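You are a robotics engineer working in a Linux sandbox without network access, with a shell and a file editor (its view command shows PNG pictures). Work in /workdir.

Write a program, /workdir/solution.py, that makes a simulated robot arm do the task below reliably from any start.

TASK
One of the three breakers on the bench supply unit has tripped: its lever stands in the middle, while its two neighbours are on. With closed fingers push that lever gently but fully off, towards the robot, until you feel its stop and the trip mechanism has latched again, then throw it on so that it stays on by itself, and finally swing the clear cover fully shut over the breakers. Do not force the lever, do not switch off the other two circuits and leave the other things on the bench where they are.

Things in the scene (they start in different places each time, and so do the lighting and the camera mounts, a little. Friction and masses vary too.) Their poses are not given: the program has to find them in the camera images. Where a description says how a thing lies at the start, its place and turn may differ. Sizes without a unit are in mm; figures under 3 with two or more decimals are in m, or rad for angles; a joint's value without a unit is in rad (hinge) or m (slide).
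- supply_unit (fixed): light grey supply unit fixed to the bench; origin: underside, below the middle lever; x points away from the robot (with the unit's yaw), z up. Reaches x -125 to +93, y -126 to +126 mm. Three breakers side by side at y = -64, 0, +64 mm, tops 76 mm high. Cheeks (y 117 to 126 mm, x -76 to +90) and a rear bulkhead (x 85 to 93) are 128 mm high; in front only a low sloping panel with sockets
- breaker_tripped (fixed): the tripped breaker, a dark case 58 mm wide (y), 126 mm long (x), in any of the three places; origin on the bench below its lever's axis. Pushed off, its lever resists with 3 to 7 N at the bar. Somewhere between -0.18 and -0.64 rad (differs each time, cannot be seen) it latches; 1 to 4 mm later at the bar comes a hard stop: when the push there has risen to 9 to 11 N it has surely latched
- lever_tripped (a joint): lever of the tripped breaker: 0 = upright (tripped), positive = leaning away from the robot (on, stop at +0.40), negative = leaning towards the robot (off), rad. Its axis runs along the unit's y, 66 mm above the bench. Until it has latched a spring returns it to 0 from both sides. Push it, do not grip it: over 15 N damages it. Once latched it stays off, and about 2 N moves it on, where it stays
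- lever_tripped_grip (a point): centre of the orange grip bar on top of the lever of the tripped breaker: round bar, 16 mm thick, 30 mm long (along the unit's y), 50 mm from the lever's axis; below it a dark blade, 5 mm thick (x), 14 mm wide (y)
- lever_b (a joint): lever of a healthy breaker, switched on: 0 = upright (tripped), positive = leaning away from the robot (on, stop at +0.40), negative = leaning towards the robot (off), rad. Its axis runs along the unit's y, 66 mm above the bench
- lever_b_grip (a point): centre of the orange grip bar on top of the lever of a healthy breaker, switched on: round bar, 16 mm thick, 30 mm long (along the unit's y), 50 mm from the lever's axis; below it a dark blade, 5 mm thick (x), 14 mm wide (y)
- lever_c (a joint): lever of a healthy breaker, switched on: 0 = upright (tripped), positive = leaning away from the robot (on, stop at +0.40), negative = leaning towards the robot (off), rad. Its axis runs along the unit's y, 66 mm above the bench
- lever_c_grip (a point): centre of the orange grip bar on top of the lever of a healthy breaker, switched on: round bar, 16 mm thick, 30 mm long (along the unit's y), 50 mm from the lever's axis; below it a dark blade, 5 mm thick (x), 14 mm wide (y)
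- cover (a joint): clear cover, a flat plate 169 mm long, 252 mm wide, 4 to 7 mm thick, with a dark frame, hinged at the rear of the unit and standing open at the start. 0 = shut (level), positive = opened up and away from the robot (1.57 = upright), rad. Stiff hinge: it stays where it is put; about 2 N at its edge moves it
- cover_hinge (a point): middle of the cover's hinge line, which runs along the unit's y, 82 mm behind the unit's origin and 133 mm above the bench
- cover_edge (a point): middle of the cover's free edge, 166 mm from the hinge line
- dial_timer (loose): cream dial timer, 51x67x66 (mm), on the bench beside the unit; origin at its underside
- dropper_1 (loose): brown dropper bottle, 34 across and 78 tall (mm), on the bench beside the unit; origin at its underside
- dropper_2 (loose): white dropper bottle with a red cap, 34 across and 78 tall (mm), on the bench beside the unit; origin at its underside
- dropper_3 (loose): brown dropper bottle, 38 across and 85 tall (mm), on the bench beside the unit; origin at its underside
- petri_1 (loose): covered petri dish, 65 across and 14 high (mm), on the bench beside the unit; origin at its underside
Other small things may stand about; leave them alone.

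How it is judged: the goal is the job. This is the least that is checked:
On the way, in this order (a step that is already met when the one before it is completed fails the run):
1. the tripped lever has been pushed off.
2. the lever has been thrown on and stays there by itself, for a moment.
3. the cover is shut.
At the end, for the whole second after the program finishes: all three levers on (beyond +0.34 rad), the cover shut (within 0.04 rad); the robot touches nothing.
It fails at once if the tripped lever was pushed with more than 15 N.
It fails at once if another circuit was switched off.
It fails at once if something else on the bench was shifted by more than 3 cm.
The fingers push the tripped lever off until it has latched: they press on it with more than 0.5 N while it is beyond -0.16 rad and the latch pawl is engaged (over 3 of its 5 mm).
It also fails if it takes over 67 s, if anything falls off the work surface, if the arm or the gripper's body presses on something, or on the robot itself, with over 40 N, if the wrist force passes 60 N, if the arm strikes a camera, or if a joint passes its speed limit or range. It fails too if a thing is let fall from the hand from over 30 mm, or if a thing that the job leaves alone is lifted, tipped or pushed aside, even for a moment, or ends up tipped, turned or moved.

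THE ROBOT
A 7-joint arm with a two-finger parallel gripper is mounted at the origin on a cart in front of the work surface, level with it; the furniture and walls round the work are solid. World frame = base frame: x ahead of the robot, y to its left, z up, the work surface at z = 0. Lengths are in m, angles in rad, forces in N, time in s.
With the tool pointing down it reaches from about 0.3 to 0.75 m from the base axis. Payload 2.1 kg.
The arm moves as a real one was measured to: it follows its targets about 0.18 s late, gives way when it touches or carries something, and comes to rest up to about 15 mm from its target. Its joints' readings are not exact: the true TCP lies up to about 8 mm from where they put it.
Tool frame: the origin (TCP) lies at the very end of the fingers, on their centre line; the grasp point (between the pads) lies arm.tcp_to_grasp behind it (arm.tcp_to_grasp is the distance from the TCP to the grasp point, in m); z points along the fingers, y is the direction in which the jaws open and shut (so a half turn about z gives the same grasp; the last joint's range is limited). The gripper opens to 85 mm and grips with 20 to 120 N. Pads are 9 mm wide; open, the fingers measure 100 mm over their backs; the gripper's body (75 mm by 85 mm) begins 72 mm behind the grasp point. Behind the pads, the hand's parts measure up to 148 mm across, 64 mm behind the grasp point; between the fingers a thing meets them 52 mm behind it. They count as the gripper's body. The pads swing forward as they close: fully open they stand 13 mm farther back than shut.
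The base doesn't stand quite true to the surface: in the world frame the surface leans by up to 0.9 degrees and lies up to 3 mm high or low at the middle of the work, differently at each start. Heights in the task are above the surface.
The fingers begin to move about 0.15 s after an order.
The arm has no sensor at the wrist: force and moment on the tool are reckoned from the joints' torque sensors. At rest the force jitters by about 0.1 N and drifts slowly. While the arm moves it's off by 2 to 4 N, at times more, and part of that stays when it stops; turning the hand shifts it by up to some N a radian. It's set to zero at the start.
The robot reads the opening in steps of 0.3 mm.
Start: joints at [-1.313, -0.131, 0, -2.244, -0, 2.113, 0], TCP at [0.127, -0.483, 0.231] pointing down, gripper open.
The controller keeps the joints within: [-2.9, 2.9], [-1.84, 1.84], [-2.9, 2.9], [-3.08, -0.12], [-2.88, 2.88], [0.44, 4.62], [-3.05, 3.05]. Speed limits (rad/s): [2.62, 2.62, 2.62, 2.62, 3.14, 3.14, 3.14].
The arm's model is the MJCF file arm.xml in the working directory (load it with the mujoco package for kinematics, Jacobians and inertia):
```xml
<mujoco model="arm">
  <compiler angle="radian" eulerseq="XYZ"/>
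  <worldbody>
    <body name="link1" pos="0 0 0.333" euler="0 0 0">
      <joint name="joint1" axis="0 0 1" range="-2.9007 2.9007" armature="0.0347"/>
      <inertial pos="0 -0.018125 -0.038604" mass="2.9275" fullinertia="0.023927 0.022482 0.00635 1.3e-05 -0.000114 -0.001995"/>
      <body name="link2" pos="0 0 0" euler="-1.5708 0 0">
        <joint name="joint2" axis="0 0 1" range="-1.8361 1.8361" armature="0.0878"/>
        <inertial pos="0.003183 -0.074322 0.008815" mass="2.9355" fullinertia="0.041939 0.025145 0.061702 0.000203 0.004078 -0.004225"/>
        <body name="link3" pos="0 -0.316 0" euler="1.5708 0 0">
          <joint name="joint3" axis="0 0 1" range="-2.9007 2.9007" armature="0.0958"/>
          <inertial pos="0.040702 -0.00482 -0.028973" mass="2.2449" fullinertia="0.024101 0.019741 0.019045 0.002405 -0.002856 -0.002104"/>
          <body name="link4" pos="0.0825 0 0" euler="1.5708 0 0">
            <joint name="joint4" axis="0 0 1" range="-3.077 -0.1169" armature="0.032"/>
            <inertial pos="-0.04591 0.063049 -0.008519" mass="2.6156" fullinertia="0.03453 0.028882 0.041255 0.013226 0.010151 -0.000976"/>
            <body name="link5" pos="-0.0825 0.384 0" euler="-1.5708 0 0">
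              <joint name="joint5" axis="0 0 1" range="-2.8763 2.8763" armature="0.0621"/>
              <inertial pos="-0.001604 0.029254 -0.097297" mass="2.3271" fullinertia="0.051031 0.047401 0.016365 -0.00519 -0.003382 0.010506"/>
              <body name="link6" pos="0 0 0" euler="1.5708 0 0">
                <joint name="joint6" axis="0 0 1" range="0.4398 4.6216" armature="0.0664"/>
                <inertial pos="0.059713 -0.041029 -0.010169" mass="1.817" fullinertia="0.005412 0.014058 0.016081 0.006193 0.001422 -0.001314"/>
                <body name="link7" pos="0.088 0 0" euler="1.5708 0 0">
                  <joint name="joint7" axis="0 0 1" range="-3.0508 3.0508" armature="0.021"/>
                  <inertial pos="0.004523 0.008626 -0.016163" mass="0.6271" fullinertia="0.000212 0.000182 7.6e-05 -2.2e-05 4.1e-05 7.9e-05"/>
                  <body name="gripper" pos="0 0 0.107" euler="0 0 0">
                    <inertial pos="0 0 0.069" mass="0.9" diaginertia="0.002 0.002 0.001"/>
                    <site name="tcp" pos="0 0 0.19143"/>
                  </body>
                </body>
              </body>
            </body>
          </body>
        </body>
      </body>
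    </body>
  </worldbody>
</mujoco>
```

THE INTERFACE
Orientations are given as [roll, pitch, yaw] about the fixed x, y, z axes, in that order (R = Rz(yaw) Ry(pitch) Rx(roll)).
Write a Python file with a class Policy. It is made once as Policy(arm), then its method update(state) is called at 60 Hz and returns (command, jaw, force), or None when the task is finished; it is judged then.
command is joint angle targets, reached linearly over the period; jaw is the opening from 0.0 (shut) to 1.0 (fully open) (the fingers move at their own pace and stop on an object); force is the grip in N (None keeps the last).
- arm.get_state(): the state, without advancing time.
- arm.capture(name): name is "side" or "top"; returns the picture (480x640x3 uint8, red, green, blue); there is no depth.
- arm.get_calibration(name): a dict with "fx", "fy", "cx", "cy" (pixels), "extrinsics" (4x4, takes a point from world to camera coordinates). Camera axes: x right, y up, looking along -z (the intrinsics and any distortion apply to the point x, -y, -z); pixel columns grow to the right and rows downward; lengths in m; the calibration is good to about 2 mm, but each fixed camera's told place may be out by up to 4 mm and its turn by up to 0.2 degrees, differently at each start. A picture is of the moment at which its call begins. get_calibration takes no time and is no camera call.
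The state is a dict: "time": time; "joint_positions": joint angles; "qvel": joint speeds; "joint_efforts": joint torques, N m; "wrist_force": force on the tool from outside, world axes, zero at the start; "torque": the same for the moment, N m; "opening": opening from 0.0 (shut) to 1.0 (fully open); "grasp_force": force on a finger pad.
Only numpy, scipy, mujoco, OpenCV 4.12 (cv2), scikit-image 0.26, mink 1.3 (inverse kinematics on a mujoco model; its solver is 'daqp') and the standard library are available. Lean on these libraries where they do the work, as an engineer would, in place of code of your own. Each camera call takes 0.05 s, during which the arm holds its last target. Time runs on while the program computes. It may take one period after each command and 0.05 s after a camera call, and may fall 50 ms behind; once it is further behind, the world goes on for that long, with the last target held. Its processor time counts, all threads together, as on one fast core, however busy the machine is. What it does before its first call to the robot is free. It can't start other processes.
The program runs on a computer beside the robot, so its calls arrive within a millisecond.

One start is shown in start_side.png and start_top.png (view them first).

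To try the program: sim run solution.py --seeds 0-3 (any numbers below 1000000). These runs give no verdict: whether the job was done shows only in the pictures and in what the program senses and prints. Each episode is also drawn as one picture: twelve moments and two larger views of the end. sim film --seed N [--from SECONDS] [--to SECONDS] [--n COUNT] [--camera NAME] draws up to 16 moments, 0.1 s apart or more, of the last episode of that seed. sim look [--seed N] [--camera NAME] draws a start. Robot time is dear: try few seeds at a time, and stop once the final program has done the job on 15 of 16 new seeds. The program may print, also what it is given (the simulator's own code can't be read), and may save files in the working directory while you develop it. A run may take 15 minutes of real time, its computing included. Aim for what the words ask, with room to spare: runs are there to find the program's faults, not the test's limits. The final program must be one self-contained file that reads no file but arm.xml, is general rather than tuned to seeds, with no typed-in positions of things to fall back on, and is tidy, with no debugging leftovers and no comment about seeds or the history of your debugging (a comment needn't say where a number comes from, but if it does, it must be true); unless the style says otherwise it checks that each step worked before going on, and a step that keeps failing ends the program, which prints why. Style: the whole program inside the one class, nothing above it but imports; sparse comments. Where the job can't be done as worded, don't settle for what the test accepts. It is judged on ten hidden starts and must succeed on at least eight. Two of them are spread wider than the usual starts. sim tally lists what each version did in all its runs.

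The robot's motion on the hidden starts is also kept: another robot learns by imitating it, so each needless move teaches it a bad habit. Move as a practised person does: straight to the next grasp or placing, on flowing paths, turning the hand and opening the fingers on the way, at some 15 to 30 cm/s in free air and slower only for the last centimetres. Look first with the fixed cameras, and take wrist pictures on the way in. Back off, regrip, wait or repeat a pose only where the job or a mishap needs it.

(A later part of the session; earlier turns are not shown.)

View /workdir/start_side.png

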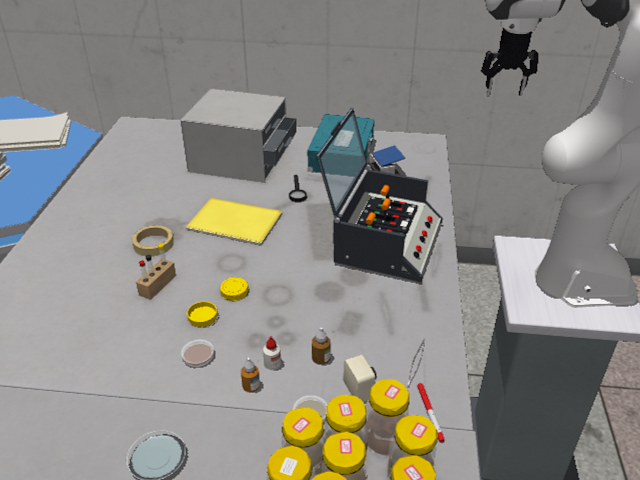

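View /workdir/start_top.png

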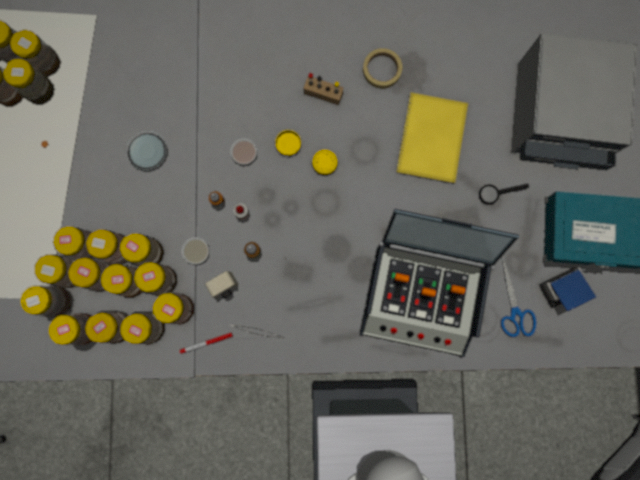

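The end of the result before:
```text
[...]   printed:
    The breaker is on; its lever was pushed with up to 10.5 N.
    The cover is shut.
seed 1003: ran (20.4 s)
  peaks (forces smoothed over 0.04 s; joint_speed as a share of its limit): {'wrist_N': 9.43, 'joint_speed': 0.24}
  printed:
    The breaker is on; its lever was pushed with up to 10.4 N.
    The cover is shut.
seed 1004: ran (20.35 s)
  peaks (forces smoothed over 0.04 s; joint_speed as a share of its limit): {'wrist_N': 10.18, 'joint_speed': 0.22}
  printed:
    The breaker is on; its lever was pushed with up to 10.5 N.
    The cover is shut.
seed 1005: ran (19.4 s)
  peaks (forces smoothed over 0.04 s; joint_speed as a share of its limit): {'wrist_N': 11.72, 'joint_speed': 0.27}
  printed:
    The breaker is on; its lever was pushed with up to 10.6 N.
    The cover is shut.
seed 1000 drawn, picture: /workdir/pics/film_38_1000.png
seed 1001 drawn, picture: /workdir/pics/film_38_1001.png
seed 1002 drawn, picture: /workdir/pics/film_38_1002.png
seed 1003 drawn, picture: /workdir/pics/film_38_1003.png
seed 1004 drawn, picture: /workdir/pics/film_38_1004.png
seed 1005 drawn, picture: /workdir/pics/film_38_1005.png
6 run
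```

```bash
cd /workdir; sim run solution.py --seeds 1006-1015 | grep -v "drawn\|printed"; python - <<'E'
import cv2,glob,numpy as np
T=[];S=[]
for s in range(1000,1016):
    im=cv2.imread(glob.glob(f'pics/film_*_{s}.png')[-1])
    T.append(cv2.resize(im[820:1020,230:450],None,fx=2,fy=2,interpolation=cv2.INTER_CUBIC));S.append(cv2.resize(im[800:1000,810:1030],None,fx=2,fy=2,interpolation=cv2.INTER_CUBIC))
for n,A in(('z',T),('p',S)): cv2.imwrite(f'pics/{n}.png',np.vstack([np.hstack(A[i*4:i*4+4]) for i in range(4)]))
E
```

View /workdir/pics/z.png

View /workdir/pics/p.png

```bash
cd /workdir; sim tally | tail -15; sed -n 1,190p solution.py
```

```text
seed 1006: ran (19.11 s, 0.14 s of it while the program computed)
  peaks (forces smoothed over 0.04 s; joint_speed as a share of its limit): {'wrist_N': 10.61, 'joint_speed': 0.29}
    The breaker is on; its lever was pushed with up to 11.2 N.
    The cover is shut.
seed 1007: ran (19.25 s)
  peaks (forces smoothed over 0.04 s; joint_speed as a share of its limit): {'wrist_N': 11.63, 'joint_speed': 0.26}
    The breaker is on; its lever was pushed with up to 10.3 N.
    The cover is shut.
seed 1008: ran (19.67 s)
  peaks (forces smoothed over 0.04 s; joint_speed as a share of its limit): {'wrist_N': 11.17, 'joint_speed': 0.26}
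    The breaker is on; its lever was pushed with up to 10.5 N.
    The cover is shut.
seed 1009: ran (21.4 s, 0.1 s of it while the program computed)
  peaks (forces smoothed over 0.04 s; joint_speed as a share of its limit): {'wrist_N': 10.96, 'joint_speed': 0.3}
    The breaker is on; its lever was pushed with up to 10.4 N.
    The cover is shut.
seed 1010: ran (19.72 s, 0.17 s of it while the program computed)
  peaks (forces smoothed over 0.04 s; joint_speed as a share of its limit): {'wrist_N': 10.51, 'joint_speed': 0.25}
    The breaker is on; its lever was pushed with up to 10.4 N.
    The cover is shut.
seed 1011: ran (20.92 s)
  peaks (forces smoothed over 0.04 s; joint_speed as a share of its limit): {'wrist_N': 11.28, 'joint_speed': 0.28}
    The breaker is on; its lever was pushed with up to 10.5 N.
    The cover is shut.
seed 1012: ran (19.72 s)
  peaks (forces smoothed over 0.04 s; joint_speed as a share of its limit): {'wrist_N': 11.14, 'joint_speed': 0.23}
    The breaker is on; its lever was pushed with up to 10.3 N.
    The cover is shut.
seed 1013: ran (20.17 s)
  peaks (forces smoothed over 0.04 s; joint_speed as a share of its limit): {'wrist_N': 9.68, 'joint_speed': 0.25}
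    The breaker is on; its lever was pushed with up to 10.4 N.
    The cover is shut.
seed 1014: ran (20.27 s)
  peaks (forces smoothed over 0.04 s; joint_speed as a share of its limit): {'wrist_N': 11.63, 'joint_speed': 0.27}
    The breaker is on; its lever was pushed with up to 10.4 N.
    The cover is shut.
seed 1015: ran (19.9 s)
  peaks (forces smoothed over 0.04 s; joint_speed as a share of its limit): {'wrist_N': 12.7, 'joint_speed': 0.3}
    The breaker is on; its lever was pushed with up to 11.0 N.
    The cover is shut.
10 run
```

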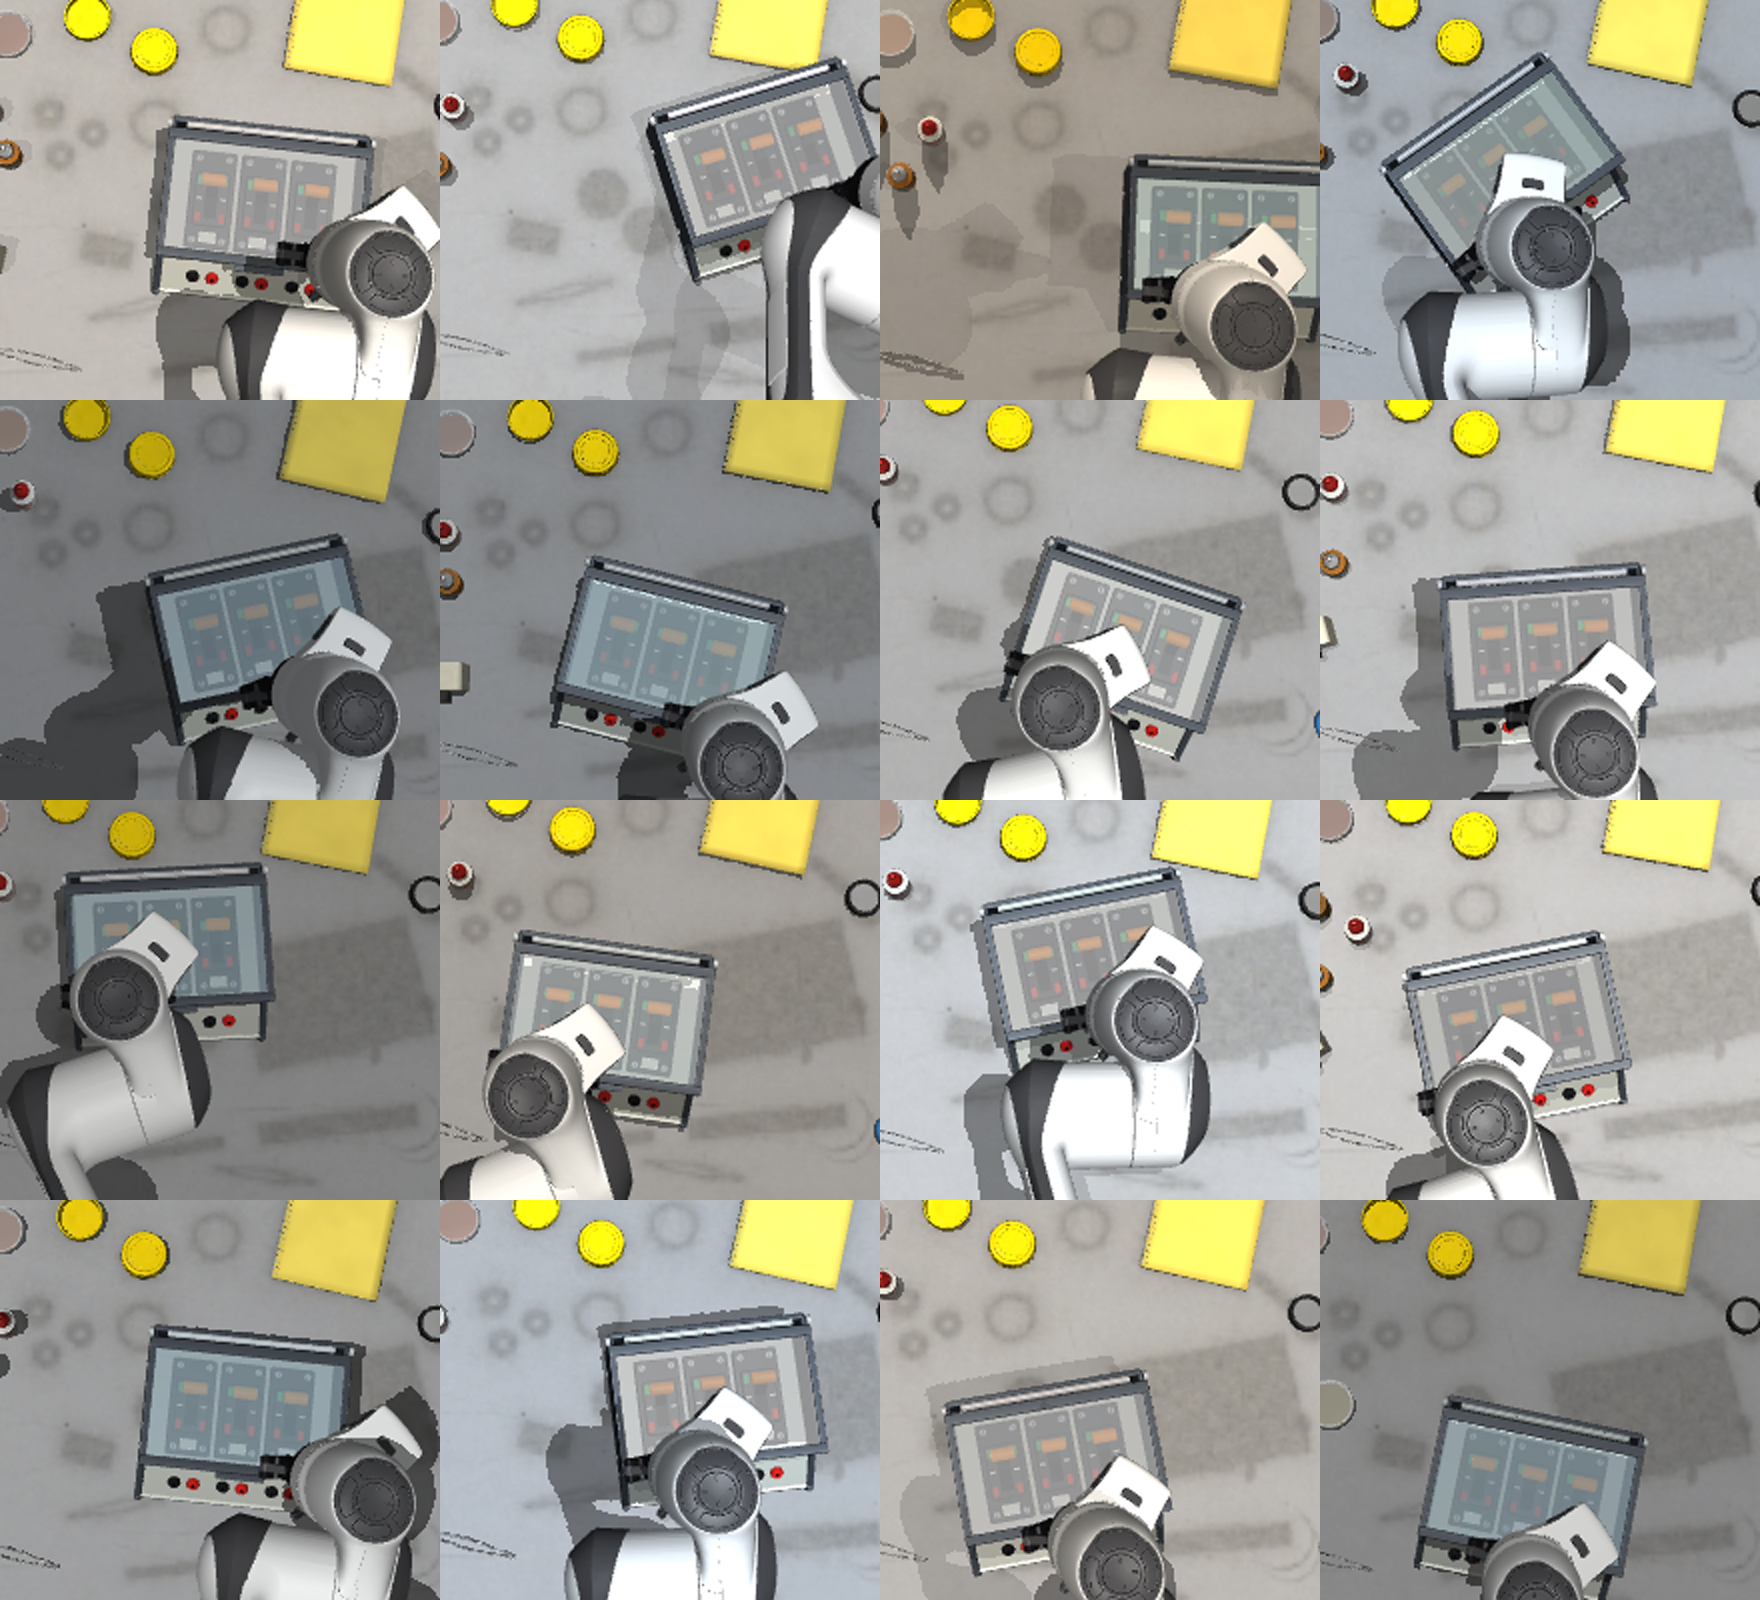

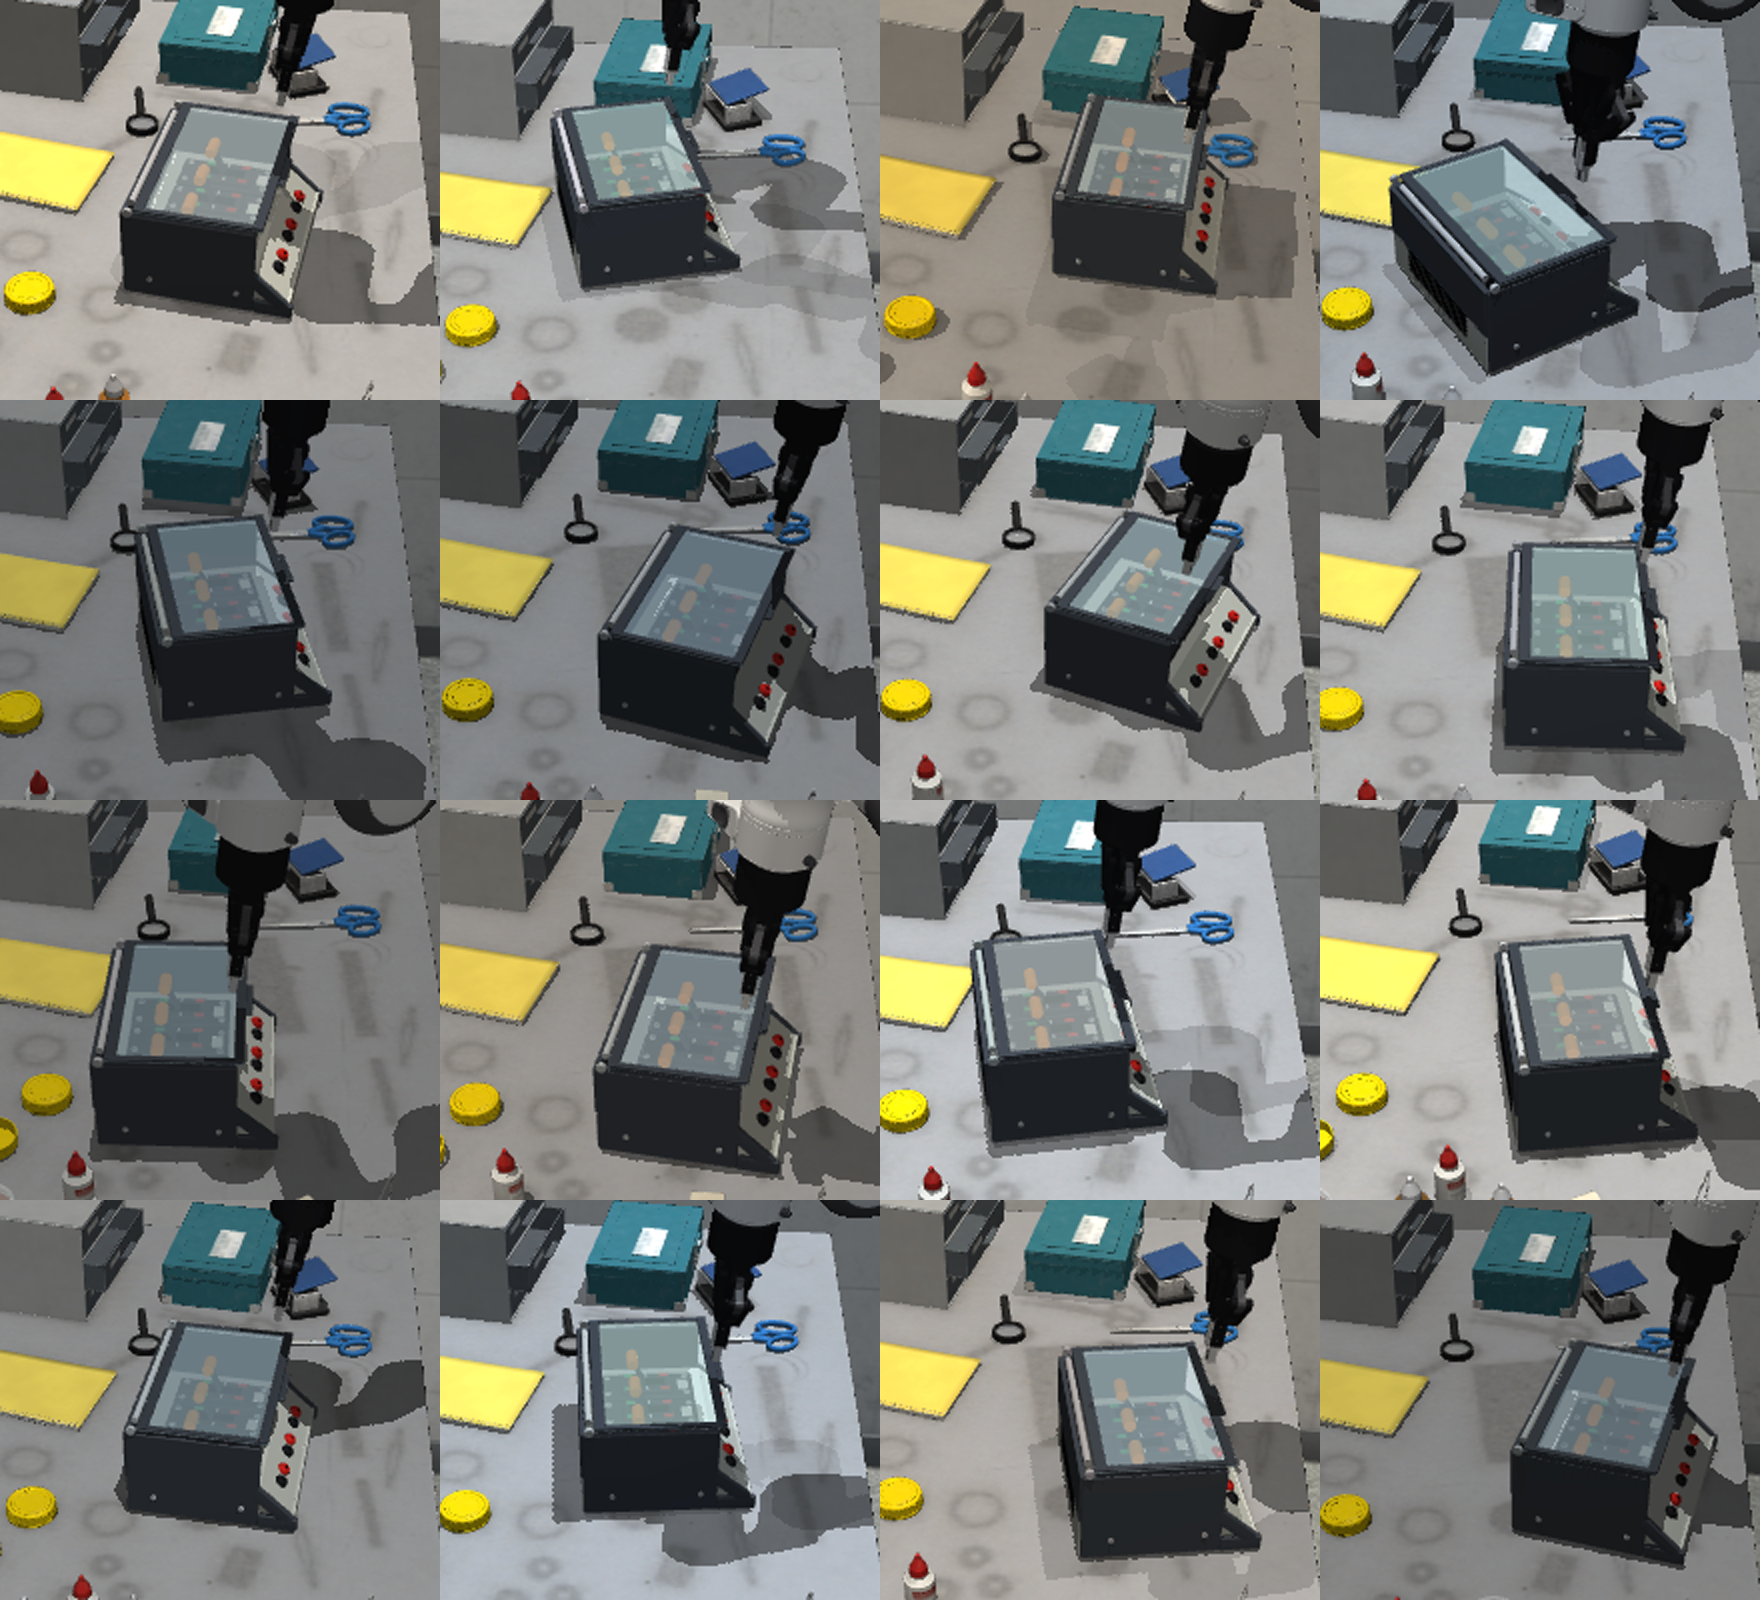

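```text
version 1, cap.py: 20 runs, on seeds 0-19; peak wrist force 0 N, highest fall 0 mm, largest shift of a thing to be left alone 0 mm
version 2, probe.py: 2 runs, on seeds 0-1; peak wrist force 11 N, highest fall 0 mm, largest shift of a thing to be left alone 0 mm
version 3, dbg.py: 2 runs, on seeds 0-1; peak wrist force 14 N, highest fall 0 mm, largest shift of a thing to be left alone 0 mm
version 4, fing.py: 1 runs, on seeds 1; peak wrist force 14 N, highest fall 0 mm, largest shift of a thing to be left alone 0 mm
version 5, dbg.py: 2 runs, on seeds 0-1; peak wrist force 10 N, highest fall 0 mm, largest shift of a thing to be left alone 0 mm
version 6, dbg.py: 4 runs, on seeds 7,11,14,16; peak wrist force 12 N, highest fall 0 mm, largest shift of a thing to be left alone 0 mm
version 7, dbg.py: 1 runs, on seeds 0; peak wrist force 11 N, highest fall 0 mm, largest shift of a thing to be left alone 0 mm
version 8, solution.py as it stands: 16 runs, on seeds 1000-1015; peak wrist force 13 N, highest fall 0 mm, largest shift of a thing to be left alone 0 mm
import itertools
from collections import deque

import cv2
import mink
import mujoco
import numpy as np
from scipy.interpolate import BSpline
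from scipy.ndimage import gaussian_filter1d, map_coordinates
from scipy.optimize import least_squares
from scipy.spatial.transform import Rotation


class Policy:
    """Resets the tripped breaker, throws it on and shuts the cover, all with closed fingers.

    A hand pose is [x, y, z, tilt, yaw] of the fingertips in the supply unit's frame.
    A positive tilt leans the hand towards the robot.
    """

    PITCH = 0.064
    AXIS_Z = 0.066
    LEVER = 0.050
    ON = 0.40
    HINGE = np.array([0.082, 0.0, 0.133])
    COVER = 0.166
    BAR_RADIUS = 0.008
    # Half widths of the fingers: the pad, and the flank that starts 18 mm above the tip.
    PAD = 0.0045
    FLANK = 0.0085

    DT = 1 / 60
    ATTEMPTS = 3
    # How the arm follows its targets, matched to its logged motion.
    DELAY_TICKS = 5
    JOINT_STIFFNESS = np.diag([40.0, 30, 50, 25, 35, 25, 10])
    JOINT_DAMPING = np.diag([4.0, 6, 5, 5, 3, 2, 1])
    FLANGE_STIFFNESS = np.diag([400.0, 400, 400, 15, 15, 15])
    FLANGE_DAMPING = np.diag([37.0, 37, 37, 2, 2, 2])
    FRICTION = np.array([0.7, 0.95, 0.4, 0.85, 0.75, 0.55, 0.45])

    def __init__(self, arm):
        self.arm = arm
        self.model = mujoco.MjModel.from_xml_path("arm.xml")
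        self.planned = mink.Configuration(self.model)
        self.measured = mink.Configuration(self.model)
        self.limits = [mink.ConfigurationLimit(self.model, min_distance_from_limits=0.06)]
        self.tool_task = mink.FrameTask("tcp", "site", position_cost=1.0, orientation_cost=0.2)
        self.elbow_task = mink.PostureTask(self.model, cost=[0, 0, 0.02, 0, 0, 0, 0])
        self.elbow_task.set_target(np.zeros(7))
        self.trim = np.zeros(7)
        self.load = np.zeros(3)
        self.rates = np.zeros(7)
        self.sent = deque(maxlen=self.DELAY_TICKS + 1)
        self.forces = deque(maxlen=40)
        self.hardest_push = 0.0
        self.calib = {cam: arm.get_calibration(cam) for cam in ("top", "side")}
        self.pixel_shift = {cam: np.zeros(2) for cam in self.calib}
        self.job = self.run()

    def update(self, state):
        self.state = state
        self.measured.update(state["joint_positions"])
        self.forces.append(np.array(state["wrist_force"]))
        try:
            return next(self.job, None)
        except RuntimeError as error:
            print(f"Giving up: {error}")
            return None

    # The job

    def run(self):
        images = {cam: self.arm.capture(cam) for cam in self.calib}
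        self.locate_unit(images)
        self.cover_angle = self.measure_cover(images)
        self.lane = self.bar(self.slot, 0)[1]
        self.off_tilt = self.reachable_tilt(-0.015, 0.35)
        self.front_tilt = self.reachable_tilt(-0.06, 0.15)
        self.hold_here()
        yield from self.attempt(self.reset_breaker)
        print(f"The breaker is on; its lever was pushed with up to {self.hardest_push:.1f} N.")
        yield from self.attempt(self.shut_cover)
        print("The cover is shut.")

    def attempt(self, step):
        for tries in range(self.ATTEMPTS):
            try:
                return (yield from step(again=tries > 0))
            except RuntimeError as error:
                reason = f"{step.__name__}: {error}"
                print(reason)
            yield from self.back_off()
        raise RuntimeError(f"{reason} ({self.ATTEMPTS} attempts)")

    def reset_breaker(self, again):
        angle = self.measure_lever() if again else 0.0
        if angle is None:
            raise RuntimeError("cannot see where the lever stands")
        if angle < self.ON / 2:
            upright_x, off_x = yield from self.push_off(min(angle, 0.0), again)
            yield from self.throw_on(upright_x, off_x)
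        yield from self.reach_behind_cover()
        angle = self.measure_lever()
        if angle is None:
            print("The lever is hidden from both cameras; going by touch alone.")
        elif angle < self.ON / 2:
            raise RuntimeError("the lever did not stay on")

    def push_off(self, angle, again):
        """Returns the bar's x, as the arm feels it, when upright and at the off stop."""
        tilt = self.off_tilt
        bar = self.bar(self.slot, angle)
        offset = self.beside_bar(self.BAR_RADIUS + self.FLANK, tilt, depth=0.023)

        def upright(touch):
            return offset[0] if touch is None else touch - bar[0]

        def path(x, touch):
            travel = max(upright(touch) - x, 0)
            roll = travel * self.BAR_RADIUS / self.LEVER
            pose = self.hand([x, self.lane, self.bar_height(travel) + offset[2] + roll], tilt)
            return pose, 0.025 if touch is None else 0.012

        start, _ = path(bar[0] + offset[0] + 0.018, None)
        way_in = [] if again else [self.hand([-0.045, self.lane - 0.06, 0.23], 0.6 * tilt)]
        yield from self.move(way_in + [self.withdrawn(start, 0.085), self.withdrawn(start, 0.045), start])
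        touch, stop = yield from self.push(path, axis=0, end=offset[0] - 0.055,
                                           force=11.0 if again else 10.0, support=0.5)
        if stop is None:
            raise RuntimeError("felt no stop while pushing the lever off")
        if upright(touch) - stop < 0.005:
            raise RuntimeError("the fingers were blocked before the lever had moved")
        return upright(touch) - offset[0], stop - offset[0]

    def throw_on(self, upright_x, off_x):
        tilt = self.front_tilt
        offset = self.beside_bar(-self.BAR_RADIUS - self.PAD, tilt, depth=0.011)
        upright = upright_x + offset[0]
        on = upright + self.LEVER * np.sin(self.ON)

        def path(x, _):
            pose = self.hand([x, self.lane, self.bar_height(x - upright) + offset[2]], tilt)
            return pose, np.interp(on - x, [0.009, 0.021], [0.011, 0.04])

        start, _ = path(off_x + offset[0] - 0.012, None)
        clear = self.pose + [0.006, 0, 0.003, 0, 0]
        yield from self.move([clear, self.withdrawn(clear, 0.052), self.withdrawn(start, 0.048),
                              self.withdrawn(start, 0.02), start])
        _, stop = yield from self.push(path, axis=0, end=on + 0.012, force=4.5)
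        if stop is None or stop < on - 0.012:
            raise RuntimeError("did not feel the lever reach its on stop")

    def reach_behind_cover(self):
        edge = self.on_cover(self.cover_angle, self.COVER, self.lane)
        if self.cover_angle > 1.3:
            goal = self.hand(edge + [0.036, 0, -0.026], 0.3)
        else:
            goal = self.hand(self.on_cover(self.cover_angle + 0.25, 0.145, self.lane), 0.3)
        over = max(edge[2], goal[2]) + 0.045
        front = min(self.pose[0] - 0.008, edge[0] - 0.04)
        yield from self.move([self.hand([front, self.lane, self.pose[2] + 0.006], self.pose[3]),
                              self.hand([front - 0.004, self.lane, min(self.pose[2] + 0.06, over)], self.pose[3]),
                              self.hand([edge[0] - 0.06, self.lane, over], 0.3),
                              self.hand([goal[0] - 0.015, self.lane, over], 0.3), goal])

    def shut_cover(self, again):
        if again:
            self.cover_angle = self.measure_cover({cam: self.arm.capture(cam) for cam in self.calib})
            yield from self.reach_behind_cover()
        angles = np.linspace(min(self.cover_angle, 1.6), 0.15, 8)
        tilts = np.linspace(self.pose[3], self.front_tilt, 8)
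        arc = [self.hand(self.on_cover(a, 0.14, self.lane), t) for a, t in zip(angles, tilts)]
        yield from self.move(arc, speed=0.15, bump=15.0)
        shut_z = self.HINGE[2] + 0.005

        def path(z, _):
            return self.hand([*arc[-1][:2], z], self.front_tilt), 0.02

        _, stop = yield from self.push(path, axis=2, end=shut_z - 0.02, force=6.0)
        if stop is None or stop > shut_z + 0.014:
            raise RuntimeError("did not feel the cover come down on the unit")
        yield from self.move([self.withdrawn(self.pose, 0.06)], bump=np.inf)

    def back_off(self):
        """Gets clear of the levers and the cover, to above the front of the unit."""
        self.hold_here()
        height = 0.17 if self.pose[2] < 0.15 else self.HINGE[2] + self.COVER + 0.05
        above = self.withdrawn(self.pose, max(height - self.pose[2], 0.02))
        front = self.hand([-0.06, self.lane, max(above[2], 0.22)], self.front_tilt)
```

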